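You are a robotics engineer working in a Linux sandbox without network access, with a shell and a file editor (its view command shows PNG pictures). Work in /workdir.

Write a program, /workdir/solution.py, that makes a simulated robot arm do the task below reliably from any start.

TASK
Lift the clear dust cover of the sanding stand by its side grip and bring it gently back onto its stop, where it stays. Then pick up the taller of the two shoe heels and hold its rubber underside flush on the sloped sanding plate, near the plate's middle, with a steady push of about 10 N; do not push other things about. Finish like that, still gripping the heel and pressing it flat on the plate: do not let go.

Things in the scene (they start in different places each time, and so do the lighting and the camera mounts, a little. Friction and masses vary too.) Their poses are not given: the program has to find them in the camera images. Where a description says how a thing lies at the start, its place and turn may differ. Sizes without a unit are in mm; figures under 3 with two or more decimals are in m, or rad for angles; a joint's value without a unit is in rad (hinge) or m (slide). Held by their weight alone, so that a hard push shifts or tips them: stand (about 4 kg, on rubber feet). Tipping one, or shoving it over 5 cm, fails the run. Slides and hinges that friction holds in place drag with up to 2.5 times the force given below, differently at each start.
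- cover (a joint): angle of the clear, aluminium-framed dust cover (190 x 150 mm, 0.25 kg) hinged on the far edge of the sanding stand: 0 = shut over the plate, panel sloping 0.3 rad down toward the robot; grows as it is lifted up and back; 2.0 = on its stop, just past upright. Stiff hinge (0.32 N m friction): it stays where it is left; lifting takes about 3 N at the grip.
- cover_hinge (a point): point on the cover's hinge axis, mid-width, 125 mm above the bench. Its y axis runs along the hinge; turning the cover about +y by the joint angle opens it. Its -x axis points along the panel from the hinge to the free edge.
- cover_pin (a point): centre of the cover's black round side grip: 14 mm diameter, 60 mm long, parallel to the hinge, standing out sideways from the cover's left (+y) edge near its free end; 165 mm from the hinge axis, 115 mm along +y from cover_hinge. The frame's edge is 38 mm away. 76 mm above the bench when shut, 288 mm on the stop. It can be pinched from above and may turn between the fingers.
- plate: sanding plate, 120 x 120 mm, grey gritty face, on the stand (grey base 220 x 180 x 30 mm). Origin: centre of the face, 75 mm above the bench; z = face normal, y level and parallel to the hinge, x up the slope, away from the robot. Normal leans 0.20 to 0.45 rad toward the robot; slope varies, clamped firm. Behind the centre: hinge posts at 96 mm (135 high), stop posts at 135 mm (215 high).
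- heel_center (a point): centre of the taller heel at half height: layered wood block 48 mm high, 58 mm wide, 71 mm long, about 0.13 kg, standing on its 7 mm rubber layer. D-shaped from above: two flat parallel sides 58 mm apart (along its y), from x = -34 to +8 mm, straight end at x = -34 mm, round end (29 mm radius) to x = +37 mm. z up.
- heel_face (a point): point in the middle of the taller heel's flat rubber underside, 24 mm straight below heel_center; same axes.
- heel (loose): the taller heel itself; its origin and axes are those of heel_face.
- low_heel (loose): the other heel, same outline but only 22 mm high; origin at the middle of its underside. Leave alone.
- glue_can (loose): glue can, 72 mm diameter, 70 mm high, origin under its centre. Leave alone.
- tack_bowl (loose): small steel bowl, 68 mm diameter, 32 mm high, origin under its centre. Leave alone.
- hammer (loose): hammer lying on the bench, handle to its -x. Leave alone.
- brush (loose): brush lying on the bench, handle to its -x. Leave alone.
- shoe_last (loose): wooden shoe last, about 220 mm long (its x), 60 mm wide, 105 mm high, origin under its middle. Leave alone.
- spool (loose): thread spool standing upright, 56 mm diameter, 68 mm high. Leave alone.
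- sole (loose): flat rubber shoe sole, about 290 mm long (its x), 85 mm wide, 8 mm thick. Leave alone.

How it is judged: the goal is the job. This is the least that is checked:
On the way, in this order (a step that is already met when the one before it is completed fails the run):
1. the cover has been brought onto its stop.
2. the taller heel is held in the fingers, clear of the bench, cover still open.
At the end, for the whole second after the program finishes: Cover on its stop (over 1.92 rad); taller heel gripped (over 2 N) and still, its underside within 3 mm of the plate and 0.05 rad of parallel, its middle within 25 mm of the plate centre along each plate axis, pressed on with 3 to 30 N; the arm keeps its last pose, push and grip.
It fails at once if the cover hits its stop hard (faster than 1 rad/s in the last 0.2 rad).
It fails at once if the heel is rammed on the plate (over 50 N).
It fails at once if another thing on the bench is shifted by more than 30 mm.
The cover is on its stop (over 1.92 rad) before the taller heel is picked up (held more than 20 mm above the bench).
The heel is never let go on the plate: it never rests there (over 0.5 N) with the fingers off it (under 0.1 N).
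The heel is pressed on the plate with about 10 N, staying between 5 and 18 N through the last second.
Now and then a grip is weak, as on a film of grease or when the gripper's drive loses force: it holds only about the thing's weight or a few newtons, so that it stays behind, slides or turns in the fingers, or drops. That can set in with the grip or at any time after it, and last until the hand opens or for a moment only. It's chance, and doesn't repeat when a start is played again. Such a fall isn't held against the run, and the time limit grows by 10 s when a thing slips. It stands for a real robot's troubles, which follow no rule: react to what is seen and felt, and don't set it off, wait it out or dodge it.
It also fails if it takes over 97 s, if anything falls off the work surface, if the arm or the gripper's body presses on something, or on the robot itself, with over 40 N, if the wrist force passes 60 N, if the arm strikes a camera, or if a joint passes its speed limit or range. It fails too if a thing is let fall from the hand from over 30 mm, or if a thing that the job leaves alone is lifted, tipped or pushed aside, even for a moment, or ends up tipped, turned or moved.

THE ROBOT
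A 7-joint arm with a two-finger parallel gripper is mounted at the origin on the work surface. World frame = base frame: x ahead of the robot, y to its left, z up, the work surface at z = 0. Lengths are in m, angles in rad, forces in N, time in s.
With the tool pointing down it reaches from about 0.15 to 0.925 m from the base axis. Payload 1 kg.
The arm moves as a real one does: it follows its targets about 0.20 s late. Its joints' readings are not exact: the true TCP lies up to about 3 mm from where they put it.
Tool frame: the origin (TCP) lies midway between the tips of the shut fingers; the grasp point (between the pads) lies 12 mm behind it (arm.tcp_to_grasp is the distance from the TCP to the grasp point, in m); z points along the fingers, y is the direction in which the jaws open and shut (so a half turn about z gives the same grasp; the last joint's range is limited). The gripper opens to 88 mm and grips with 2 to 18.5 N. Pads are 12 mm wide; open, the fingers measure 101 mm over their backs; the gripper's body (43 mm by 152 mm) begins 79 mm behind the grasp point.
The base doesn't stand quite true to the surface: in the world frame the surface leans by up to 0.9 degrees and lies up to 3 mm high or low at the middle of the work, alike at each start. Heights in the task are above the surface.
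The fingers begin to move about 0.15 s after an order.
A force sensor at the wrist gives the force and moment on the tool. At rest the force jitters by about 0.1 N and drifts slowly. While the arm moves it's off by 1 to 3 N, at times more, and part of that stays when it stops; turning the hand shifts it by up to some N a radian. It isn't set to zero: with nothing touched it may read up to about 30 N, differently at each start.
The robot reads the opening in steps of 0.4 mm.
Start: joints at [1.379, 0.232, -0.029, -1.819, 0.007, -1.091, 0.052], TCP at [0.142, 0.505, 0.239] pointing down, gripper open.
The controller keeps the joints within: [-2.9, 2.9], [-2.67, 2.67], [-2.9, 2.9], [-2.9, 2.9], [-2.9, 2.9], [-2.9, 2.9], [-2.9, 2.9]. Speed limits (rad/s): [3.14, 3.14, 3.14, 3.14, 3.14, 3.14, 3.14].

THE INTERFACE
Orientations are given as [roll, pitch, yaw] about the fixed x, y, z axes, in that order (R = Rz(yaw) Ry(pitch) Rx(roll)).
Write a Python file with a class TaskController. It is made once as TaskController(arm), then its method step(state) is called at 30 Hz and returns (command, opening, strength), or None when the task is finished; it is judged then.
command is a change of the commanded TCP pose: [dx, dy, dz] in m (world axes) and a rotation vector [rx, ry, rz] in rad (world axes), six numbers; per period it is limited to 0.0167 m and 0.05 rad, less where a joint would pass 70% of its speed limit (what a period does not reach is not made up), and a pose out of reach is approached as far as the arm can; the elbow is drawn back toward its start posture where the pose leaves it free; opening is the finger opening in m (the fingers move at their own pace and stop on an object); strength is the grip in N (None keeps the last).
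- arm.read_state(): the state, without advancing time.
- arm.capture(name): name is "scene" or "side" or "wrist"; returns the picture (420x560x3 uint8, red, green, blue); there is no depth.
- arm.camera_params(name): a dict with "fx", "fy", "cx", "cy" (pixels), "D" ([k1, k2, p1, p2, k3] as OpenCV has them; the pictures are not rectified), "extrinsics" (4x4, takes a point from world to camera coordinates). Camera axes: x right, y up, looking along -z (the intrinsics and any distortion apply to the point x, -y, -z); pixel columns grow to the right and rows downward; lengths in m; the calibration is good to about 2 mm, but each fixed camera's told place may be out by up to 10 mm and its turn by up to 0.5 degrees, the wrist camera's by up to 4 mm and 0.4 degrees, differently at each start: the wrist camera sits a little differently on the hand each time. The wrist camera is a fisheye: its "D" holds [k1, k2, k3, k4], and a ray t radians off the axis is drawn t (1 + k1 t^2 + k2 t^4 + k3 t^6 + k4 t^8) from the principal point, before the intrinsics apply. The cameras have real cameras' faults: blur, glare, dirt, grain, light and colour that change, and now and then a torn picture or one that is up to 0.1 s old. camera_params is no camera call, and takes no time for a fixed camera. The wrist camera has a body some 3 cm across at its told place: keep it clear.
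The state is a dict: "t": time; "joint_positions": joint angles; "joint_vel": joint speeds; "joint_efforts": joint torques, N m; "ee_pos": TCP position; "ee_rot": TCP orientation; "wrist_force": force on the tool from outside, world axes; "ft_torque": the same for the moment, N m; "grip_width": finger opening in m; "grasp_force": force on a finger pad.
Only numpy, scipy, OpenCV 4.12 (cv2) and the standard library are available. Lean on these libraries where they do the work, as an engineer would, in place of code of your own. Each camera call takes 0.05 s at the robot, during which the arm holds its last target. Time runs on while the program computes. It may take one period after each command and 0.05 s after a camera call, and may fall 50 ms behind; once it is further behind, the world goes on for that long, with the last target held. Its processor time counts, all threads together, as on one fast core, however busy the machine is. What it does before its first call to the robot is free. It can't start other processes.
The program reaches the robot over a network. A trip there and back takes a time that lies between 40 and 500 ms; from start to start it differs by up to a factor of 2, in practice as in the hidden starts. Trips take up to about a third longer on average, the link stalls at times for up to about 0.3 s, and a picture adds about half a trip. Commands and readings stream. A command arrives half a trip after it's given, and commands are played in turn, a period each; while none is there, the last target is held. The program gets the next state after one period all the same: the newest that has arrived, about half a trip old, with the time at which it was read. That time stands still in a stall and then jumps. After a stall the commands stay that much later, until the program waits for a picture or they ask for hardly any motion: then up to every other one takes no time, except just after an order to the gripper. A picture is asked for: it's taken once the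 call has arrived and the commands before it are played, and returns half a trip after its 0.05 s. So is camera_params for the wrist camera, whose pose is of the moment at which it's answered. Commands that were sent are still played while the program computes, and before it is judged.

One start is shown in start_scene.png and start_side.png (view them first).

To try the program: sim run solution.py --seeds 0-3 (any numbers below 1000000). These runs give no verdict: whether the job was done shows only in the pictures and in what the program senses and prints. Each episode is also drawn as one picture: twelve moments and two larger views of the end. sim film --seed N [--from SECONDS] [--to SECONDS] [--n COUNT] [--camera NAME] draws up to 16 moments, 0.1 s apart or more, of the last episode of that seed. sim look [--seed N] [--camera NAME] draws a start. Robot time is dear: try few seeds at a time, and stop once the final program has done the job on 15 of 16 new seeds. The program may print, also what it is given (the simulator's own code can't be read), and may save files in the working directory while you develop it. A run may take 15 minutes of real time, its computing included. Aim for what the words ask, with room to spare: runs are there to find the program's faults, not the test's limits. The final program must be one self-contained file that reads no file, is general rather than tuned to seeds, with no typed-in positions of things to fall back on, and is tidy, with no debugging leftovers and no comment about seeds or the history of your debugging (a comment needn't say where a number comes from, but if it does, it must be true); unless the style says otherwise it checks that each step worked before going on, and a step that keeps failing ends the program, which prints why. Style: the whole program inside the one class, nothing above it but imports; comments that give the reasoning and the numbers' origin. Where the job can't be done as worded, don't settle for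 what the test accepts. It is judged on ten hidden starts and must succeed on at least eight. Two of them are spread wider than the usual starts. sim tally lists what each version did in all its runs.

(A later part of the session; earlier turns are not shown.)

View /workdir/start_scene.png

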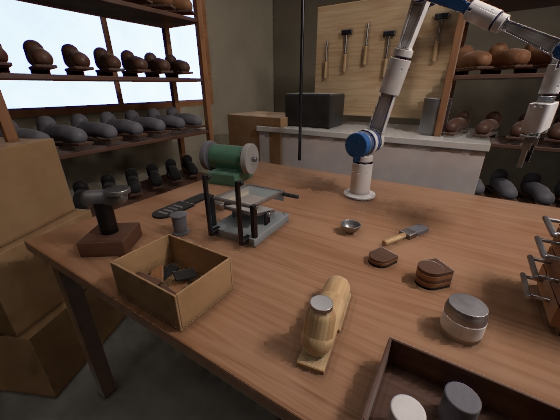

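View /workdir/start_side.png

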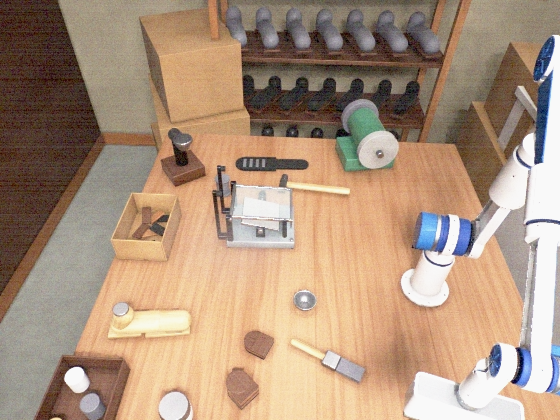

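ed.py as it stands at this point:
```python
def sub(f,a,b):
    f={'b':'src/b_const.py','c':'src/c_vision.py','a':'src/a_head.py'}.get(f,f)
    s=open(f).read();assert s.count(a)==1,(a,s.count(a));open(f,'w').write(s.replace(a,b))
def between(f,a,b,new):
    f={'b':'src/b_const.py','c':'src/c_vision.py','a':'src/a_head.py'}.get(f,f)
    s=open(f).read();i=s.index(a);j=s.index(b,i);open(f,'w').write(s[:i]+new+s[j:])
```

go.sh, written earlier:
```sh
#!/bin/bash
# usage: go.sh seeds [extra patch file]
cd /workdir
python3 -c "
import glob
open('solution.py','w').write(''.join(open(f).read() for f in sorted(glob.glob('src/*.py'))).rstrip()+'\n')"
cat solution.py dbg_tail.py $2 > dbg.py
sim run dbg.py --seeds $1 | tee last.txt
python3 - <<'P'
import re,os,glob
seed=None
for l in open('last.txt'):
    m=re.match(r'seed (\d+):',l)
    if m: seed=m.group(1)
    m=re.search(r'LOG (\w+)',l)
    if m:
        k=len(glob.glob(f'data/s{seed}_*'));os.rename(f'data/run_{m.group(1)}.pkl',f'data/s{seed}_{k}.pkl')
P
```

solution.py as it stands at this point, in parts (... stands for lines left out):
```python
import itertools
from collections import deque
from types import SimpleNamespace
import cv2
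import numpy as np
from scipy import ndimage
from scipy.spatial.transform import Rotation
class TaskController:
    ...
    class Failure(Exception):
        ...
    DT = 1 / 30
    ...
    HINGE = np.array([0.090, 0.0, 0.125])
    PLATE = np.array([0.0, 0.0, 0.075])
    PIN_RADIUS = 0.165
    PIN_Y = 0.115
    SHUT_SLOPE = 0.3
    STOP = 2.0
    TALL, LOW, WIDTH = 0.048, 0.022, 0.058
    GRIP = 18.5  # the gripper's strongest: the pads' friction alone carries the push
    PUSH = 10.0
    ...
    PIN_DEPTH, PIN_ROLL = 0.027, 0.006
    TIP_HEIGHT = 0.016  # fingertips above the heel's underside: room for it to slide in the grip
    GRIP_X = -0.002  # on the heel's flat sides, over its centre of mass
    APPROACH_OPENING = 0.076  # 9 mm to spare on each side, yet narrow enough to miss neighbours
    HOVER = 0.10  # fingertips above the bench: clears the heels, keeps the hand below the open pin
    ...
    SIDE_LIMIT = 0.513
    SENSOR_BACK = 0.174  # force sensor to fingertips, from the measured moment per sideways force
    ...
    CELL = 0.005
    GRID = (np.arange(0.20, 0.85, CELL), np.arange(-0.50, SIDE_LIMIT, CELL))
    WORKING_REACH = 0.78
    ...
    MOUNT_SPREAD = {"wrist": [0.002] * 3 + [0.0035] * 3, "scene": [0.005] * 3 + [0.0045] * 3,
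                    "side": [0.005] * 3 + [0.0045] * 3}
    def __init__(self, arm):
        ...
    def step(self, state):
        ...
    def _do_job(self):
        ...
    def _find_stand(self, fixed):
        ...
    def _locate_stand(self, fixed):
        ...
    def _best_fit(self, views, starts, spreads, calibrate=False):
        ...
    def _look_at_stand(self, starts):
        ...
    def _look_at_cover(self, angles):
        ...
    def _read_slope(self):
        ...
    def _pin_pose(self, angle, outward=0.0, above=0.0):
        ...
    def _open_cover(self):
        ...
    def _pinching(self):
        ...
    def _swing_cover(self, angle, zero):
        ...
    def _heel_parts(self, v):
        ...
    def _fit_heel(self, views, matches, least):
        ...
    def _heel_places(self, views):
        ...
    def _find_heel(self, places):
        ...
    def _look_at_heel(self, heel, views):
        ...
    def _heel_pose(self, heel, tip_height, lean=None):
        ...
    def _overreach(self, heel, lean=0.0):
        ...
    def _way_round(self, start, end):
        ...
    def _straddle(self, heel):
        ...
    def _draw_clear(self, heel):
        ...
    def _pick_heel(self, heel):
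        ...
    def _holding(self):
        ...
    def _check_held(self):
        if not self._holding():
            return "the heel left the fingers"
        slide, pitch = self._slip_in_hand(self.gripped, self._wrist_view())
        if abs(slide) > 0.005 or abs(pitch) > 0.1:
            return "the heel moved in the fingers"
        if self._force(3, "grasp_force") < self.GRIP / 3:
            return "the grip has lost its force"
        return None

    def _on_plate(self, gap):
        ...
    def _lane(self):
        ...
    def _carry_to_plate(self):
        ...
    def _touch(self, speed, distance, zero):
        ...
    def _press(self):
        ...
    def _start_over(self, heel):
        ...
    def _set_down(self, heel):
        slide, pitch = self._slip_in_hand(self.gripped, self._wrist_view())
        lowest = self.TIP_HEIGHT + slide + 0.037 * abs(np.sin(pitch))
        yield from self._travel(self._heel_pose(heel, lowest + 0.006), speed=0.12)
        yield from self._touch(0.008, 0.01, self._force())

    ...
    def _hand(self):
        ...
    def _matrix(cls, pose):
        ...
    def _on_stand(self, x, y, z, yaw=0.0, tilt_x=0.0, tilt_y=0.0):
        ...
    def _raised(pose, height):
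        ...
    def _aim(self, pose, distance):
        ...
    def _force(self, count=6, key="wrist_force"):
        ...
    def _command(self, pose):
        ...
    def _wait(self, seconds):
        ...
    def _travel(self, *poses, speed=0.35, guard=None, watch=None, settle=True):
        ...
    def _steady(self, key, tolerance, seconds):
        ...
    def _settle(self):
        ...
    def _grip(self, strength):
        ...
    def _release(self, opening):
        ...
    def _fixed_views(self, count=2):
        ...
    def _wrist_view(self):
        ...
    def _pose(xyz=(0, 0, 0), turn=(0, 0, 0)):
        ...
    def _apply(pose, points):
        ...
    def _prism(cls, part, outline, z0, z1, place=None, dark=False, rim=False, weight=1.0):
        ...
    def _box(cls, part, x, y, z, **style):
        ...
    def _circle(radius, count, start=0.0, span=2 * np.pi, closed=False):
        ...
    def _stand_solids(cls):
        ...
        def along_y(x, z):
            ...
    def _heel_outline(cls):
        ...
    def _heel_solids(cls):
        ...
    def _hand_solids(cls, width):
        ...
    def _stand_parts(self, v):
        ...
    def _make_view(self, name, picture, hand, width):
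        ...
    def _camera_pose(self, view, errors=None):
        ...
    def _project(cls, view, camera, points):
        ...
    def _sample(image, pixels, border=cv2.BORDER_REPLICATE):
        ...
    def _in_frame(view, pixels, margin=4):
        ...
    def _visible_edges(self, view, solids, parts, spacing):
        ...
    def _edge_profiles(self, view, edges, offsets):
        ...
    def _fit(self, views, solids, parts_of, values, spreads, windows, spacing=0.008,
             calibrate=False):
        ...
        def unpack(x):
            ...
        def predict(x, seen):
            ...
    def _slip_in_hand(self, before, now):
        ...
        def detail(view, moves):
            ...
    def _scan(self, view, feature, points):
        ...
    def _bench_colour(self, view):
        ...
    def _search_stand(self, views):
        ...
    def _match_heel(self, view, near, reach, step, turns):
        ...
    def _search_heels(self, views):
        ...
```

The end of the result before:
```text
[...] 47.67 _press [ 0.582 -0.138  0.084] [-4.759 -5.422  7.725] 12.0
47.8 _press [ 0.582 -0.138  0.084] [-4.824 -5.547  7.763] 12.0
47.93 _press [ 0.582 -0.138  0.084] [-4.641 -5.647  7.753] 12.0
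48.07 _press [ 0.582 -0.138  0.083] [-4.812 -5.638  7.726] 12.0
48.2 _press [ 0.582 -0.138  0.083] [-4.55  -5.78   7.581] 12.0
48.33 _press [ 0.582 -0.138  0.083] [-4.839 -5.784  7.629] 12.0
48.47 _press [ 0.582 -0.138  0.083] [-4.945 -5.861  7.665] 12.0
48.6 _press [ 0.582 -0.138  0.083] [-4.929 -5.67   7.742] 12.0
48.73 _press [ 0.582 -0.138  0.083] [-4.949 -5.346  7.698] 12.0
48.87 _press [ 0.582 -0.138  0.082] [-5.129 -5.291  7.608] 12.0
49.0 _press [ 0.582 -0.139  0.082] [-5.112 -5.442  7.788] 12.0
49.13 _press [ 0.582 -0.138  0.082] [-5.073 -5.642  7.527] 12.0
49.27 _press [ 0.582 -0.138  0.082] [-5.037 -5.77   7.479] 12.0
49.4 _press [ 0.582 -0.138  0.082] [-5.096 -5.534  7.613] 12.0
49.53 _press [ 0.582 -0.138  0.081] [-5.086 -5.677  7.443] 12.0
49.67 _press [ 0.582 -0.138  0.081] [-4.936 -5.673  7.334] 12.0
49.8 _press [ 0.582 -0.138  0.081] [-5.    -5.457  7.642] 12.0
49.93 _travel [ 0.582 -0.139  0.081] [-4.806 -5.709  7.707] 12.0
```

```bash
cd /workdir && python3 - <<'P'
import pickle,numpy as np,glob
np.set_printoptions(precision=1,suppress=True,linewidth=200)
for f in sorted(glob.glob('data/s*_*.pkl')):
    try: d=pickle.load(open(f,'rb'));L=d['L']
    except Exception as e: continue
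    segs=[];cur=[]
    for l in L:
        if l[3]==0 and '_grip' not in l[2] and '_open_cover' not in l[2]: cur.append(l[0]['grasp_force'])
        elif cur: segs.append(cur);cur=[]
    if cur: segs.append(cur)
    print(f,*[np.r_[s[0],np.quantile(s,[0,.02,.5,1])] for s in segs])
d=pickle.load(open('data/s202_0.pkl','rb'));L=d['L']
print([(round(l[0]['t'],2),round(l[0]['grasp_force'],1)) for l in L if 32<l[0]['t']<33.6])
P
```

```text
data/s0_0.pkl [18.5 18.5 18.5 18.5 18.5]
data/s122_0.pkl [18.5 18.5 18.5 18.5 18.5]
data/s122_1.pkl [18.5 18.5 18.5 18.5 18.5]
data/s168_0.pkl [7.7 7.6 7.6 7.6 7.7] [18.5 18.5 18.5 18.5 18.5]
data/s177_0.pkl [7.6 7.4 7.4 7.4 7.7] [4.1 2.9 2.9 2.9 4.1] [18.5 18.5 18.5 18.5 18.5]
data/s177_1.pkl [7.6 7.4 7.4 7.4 7.7] [18.4 18.4 18.4 18.4 18.5]
data/s1_0.pkl
data/s1_1.pkl [18.5 18.5 18.5 18.5 18.5]
data/s200_0.pkl [18.5 18.5 18.5 18.5 18.5]
data/s201_0.pkl [18.5 18.5 18.5 18.5 18.5]
data/s202_0.pkl [13.3 12.  12.  12.  13.3] [18.5 18.5 18.5 18.5 18.5]
data/s203_0.pkl [18.5 18.5 18.5 18.5 18.5]
data/s2_0.pkl [18.5 18.5 18.5 18.5 18.5]
data/s2_1.pkl
data/s3_0.pkl [18.5 18.5 18.5 18.5 18.5]
data/s3_1.pkl [7.8 7.6 7.6 7.6 7.9] [9.1 7.2 7.2 7.2 9.1] [18.5 18.5 18.5 18.5 18.5]
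data/s4_0.pkl [18.5 18.5 18.5 18.5 18.5]
data/s5_0.pkl [18.5 18.5 18.5 18.5 18.5]
data/s6_0.pkl [7.6 7.5 7.5 7.5 7.7] [18.5 18.5 18.5 18.5 18.5]
data/s7_0.pkl [18.5 18.5 18.5 18.5 18.5]
data/s8_0.pkl [18.5  2.   2.   2.  18.5] [18.5 18.5 18.5 18.5 18.5]
data/s9_0.pkl [18.5  0.   0.  18.5 18.5]
[(32.02, 0.0), (32.05, 0.0), (32.08, 0.0), (32.12, 0.0), (32.15, 0.0), (32.18, 0.0), (32.22, 0.0), (32.25, 0.0), (32.28, 0.0), (32.32, 18.6), (32.35, 18.5), (32.38, 18.5), (32.42, 18.5), (32.45, 18.5), (32.48, 18.5), (32.52, 13.3), (32.76, 12.0), (32.79, 12.0), (32.83, 12.0), (32.86, 12.0), (32.89, 12.0), (32.92, 12.0), (32.96, 12.0), (32.99, 12.0), (33.02, 12.0), (33.06, 12.0), (33.09, 12.0), (33.12, 12.0), (33.16, 12.0), (33.19, 12.0), (33.23, 12.0), (33.26, 12.0), (33.29, 12.0), (33.33, 12.0), (33.36, 12.0), (33.39, 12.0), (33.42, 12.0), (33.46, 12.0), (33.49, 12.0), (33.52, 12.0), (33.56, 12.0), (33.59, 12.0)]
```

```bash
cd /workdir && python3 - <<'P'
import pickle,numpy as np
np.set_printoptions(precision=4,suppress=True,linewidth=170)
d=pickle.load(open('data/s202_0.pkl','rb'));L=d['L']
for st,t,n,o in L[::4]:
    if 53.8<st['t']<57.6 or 32<st['t']<32.4: print(round(st['t'],2),n[-1],st['ee_pos'],st['wrist_force'].round(1),round(st['grasp_force'],1))
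import cv2
V=[v for v in d['V'] if v['name']=='wrist' and 32<v['t']<60]
print([v['t'] for v in V])
cv2.imwrite('o0.png',np.hstack([v['picture'][180:400,170:390,::-1] for v in V]))
P
```

View /workdir/o0.png

```text
32.12 _grip [0.4986 0.4142 0.0125] [-4.5 -6.1  6.6] 0.0
32.25 _grip [0.4986 0.4142 0.0124] [-4.3 -6.   6.7] 0.0
32.38 _grip [0.4986 0.4142 0.0123] [-4.3 -5.8  7.4] 18.5
53.93 _travel [0.4987 0.4137 0.0968] [-4.2 -5.6  5.7] 12.0
54.38 _travel [0.4995 0.4139 0.0962] [-4.6 -5.9  5.5] 12.0
54.52 _travel [0.4996 0.4139 0.0961] [-4.5 -6.   5.6] 12.0
54.65 _travel [0.4995 0.414  0.0958] [-4.4 -6.2  6. ] 12.0
54.78 _travel [0.4997 0.4142 0.0943] [-4.1 -6.1  6.1] 12.0
54.92 _travel [0.4997 0.4143 0.0859] [-4.3 -5.6  5.5] 12.0
55.05 _travel [0.4992 0.414  0.0712] [-4.3 -5.1  5.1] 12.0
55.18 _travel [0.499  0.414  0.0554] [-5.7 -6.   5.2] 12.0
55.32 _travel [0.4989 0.4141 0.0395] [-5.  -4.9  7.2] 12.0
55.45 _travel [0.4987 0.4141 0.0243] [-4.2 -5.8  5.6] 12.0
55.58 _travel [0.4984 0.414  0.0132] [-4.9 -6.6  5.1] 12.0
55.72 _travel [0.4989 0.4143 0.0091] [-4.9 -5.7  7.4] 12.0
55.85 _travel [0.499  0.4144 0.0077] [-5.1 -6.3  7.5] 12.0
55.98 _touch [0.4989 0.4145 0.0071] [-4.8 -6.2  7.7] 12.0
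56.12 _touch [0.4989 0.4145 0.0069] [-4.4 -5.9  7.8] 12.0
56.25 _touch [0.4989 0.4145 0.0065] [-4.6 -6.   8. ] 12.0
56.38 _touch [0.4989 0.4145 0.0057] [-4.4 -5.9  7.7] 12.0
56.52 _touch [0.4989 0.4146 0.0046] [-3.9 -6.   7.9] 12.0
56.65 _touch [0.4988 0.4145 0.0036] [-4.2 -5.7  8.2] 12.0
56.78 _touch [0.4987 0.4144 0.0024] [-4.3 -5.7  8. ] 12.0
56.92 _touch [0.4986 0.4143 0.0013] [-4.7 -5.6  8.2] 12.0
57.05 _touch [0.4986 0.4143 0.0002] [-4.  -5.6  7.7] 12.0
57.18 _release [ 0.4986  0.4143 -0.0003] [-5.1 -6.  11.1] 12.2
57.32 _release [ 0.4992  0.4146 -0.0004] [-5.3 -6.1 14.9] 12.5
57.45 _release [ 0.5006  0.4155 -0.0003] [ 0.3 -2.9 13.4] 3.3
57.58 _travel [ 0.5022  0.4168 -0.0001] [-0.2 -3.  12. ] 2.7
[32.725, 33.9417, 35.7083, 39.375, 54.175, 59.0667]
```

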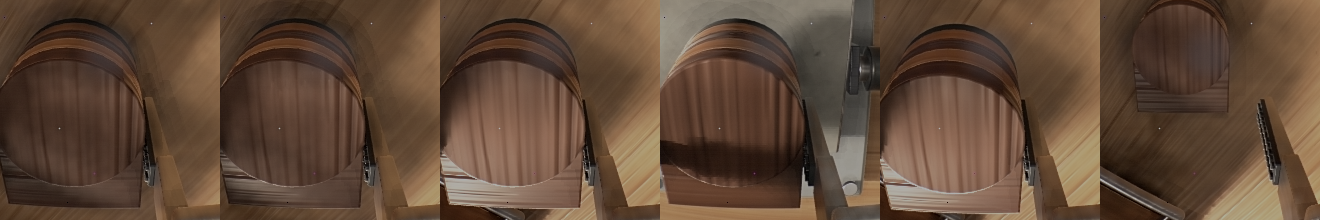

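```bash
cd /workdir && python3 - <<'P'
from ed import *
sub('b','''        if self._force(3, "grasp_force") < self.GRIP / 3:
''','''        # A sound grip was seen to read within 0.2 N of its order; one at 12 N held only 2 N.
        if self._force(3, "grasp_force") < 0.85 * self.GRIP:
''')
sub('b','''        lowest = self.TIP_HEIGHT + slide + 0.037 * abs(np.sin(pitch))
        yield from self._travel(self._heel_pose(heel, lowest + 0.006), speed=0.12)
        yield from self._touch(0.008, 0.01, self._force())
''','''        # A heel that has slid out or turned meets the bench early. One that was pushed in meets
        # it late, and is followed only as far as leaves the fingertips 4 mm clear.
        early = max(slide, 0) + 0.037 * abs(np.sin(pitch))
        yield from self._travel(self._heel_pose(heel, self.TIP_HEIGHT + early + 0.006), speed=0.12)
        yield from self._touch(0.008, 0.01 + np.clip(-slide, 0, 0.008), self._force())
''')
P
awk 'length>100{print FILENAME": "FNR": "$0}' src/*.py; ./go.sh 204-207 && python3 summ.py s204_0 s205_0 s206_0 s207_0
```

```text
seed 204: ran (49.69 s, 3.48 s of it while the program computed)
  peaks (forces smoothed over 0.04 s; joint_speed as a share of its limit): {'wrist_N': 15.96, 'joint_speed': 0.38}
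  printed:
    slip 37.0 [ 0.002 -0.   ] gf 18.5
    slip 40.0 [ 0.002 -0.   ] gf 18.5
    Done: cover on its stop, heel pressed flush on the plate.
    LOG b35d48
seed 205: ran (49.58 s, 3.03 s of it while the program computed)
  peaks (forces smoothed over 0.04 s; joint_speed as a share of its limit): {'wrist_N': 14.17, 'joint_speed': 0.46}
  printed:
    Done: cover on its stop, heel pressed flush on the plate.
    LOG 1d2494
seed 206: ran (60.08 s, 3.32 s of it while the program computed)
  peaks (forces smoothed over 0.04 s; joint_speed as a share of its limit): {'wrist_N': 14.77, 'joint_speed': 0.37}
  printed:
    Done: cover on its stop, heel pressed flush on the plate.
    LOG 6703d4
seed 207: ran (49.75 s, 2.94 s of it while the program computed)
  peaks (forces smoothed over 0.04 s; joint_speed as a share of its limit): {'wrist_N': 12.83, 'joint_speed': 0.42}
  printed:
    Done: cover on its stop, heel pressed flush on the plate.
    LOG 61c933
seed 204 drawn, picture: /workdir/pics/film_42_204.png
seed 205 drawn, picture: /workdir/pics/film_42_205.png
seed 206 drawn, picture: /workdir/pics/film_42_206.png
seed 207 drawn, picture: /workdir/pics/film_42_207.png
4 run
s204_0 T=48.3 stand [ 0.4996 -0.0464 -0.002  -0.1082  0.0066  0.0114  0.2     1.9989]
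   fits a0.059 s0.198 0.77/0.79/0.66 | a0.059 s0.200 0.78/0.80/0.65 | mount [2.4 1.3 0.3 1.2 1.8 5.2]
   heel h22z5(0.561,0.334):0.77 h22z-1(0.448,0.183):0.84 h48z-1(0.316,0.279):0.40 h48z-0(0.564,0.333):0.86 h48z-1(0.564,0.333):0.84
   swing max 9.1 stop 10.0 end cmd angle 2.000   press 2.9s peak 17.1 F [-1.6  0.1 -9.9] off mm [-2. -5.] tool axis in plate [-0.0005  0.0039] face [ 1.  -0.3  4.1] gf 18.5
s205_0 T=48.2 stand [ 0.5313 -0.1904 -0.0011 -0.1212  0.0054  0.0096  0.2917  1.9997]
   fits a0.043 s0.289 0.75/0.72/0.39 | a0.041 s0.296 0.77/0.72/0.39 | mount [ 2.7 -1.4 -2.1 -1.9  3.3 13.2]
   heel h22z-0(0.491,0.146):0.83 h22z0(0.519,0.183):0.15 h48z1(0.421,0.404):0.83 h48z1(0.421,0.403):0.78
   swing max 8.0 stop 8.9 end cmd angle 2.001   press 3.5s peak 14.7 F [ -1.8  -1.2 -10. ] off mm [18.  3.] tool axis in plate [-0.0104  0.0017] face [ 0.3 -0.2  1.7] gf 18.5
s206_0 T=58.7 stand [ 0.6085 -0.0638 -0.0023 -0.0672  0.006   0.009   0.3986  2.    ]
   fits a0.034 s0.391 0.71/0.72/0.48 | a0.033 s0.404 0.73/0.72/0.48 | mount [ 1.4 -0.6  0.4 -2.   2.8  4.5]
   heel h22z0(0.548,0.195):0.76 h22z0(0.263,0.461):0.04 h48z-1(0.544,0.451):0.84 h48z-2(0.544,0.450):0.77 h48z-2(0.544,0.450):0.77 h48z-3(0.543,0.424):0.78
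   swing max 8.8 stop 10.5 end cmd angle 2.000   press 4.0s peak 16.2 F [-0.6 -0.5 -9.9] off mm [-4.  2.] tool axis in plate [-0.0258  0.0057] face [ 2.2 -0.4  0.1] gf 18.5
s207_0 T=48.3 stand [ 0.5003 -0.1392 -0.0007  0.0304  0.0022  0.0097  0.376   1.9992]
   fits a0.148 s0.362 0.65/0.66/0.34 | a0.144 s0.385 0.67/0.67/0.33 | mount [ 2.8 -1.6 -1.  -3.9  0.5 10.8]
   heel h22z-1(0.500,0.398):0.80 h48z-1(0.486,0.300):0.75 h48z-2(0.485,0.298):0.74
   swing max 7.8 stop 11.4 end cmd angle 2.003   press 3.6s peak 14.0 F [ -1.5  -2.  -10.3] off mm [-0.  2.] tool axis in plate [-0.0144  0.0046] face [-0.1 -0.  -0.3] gf 18.5
```

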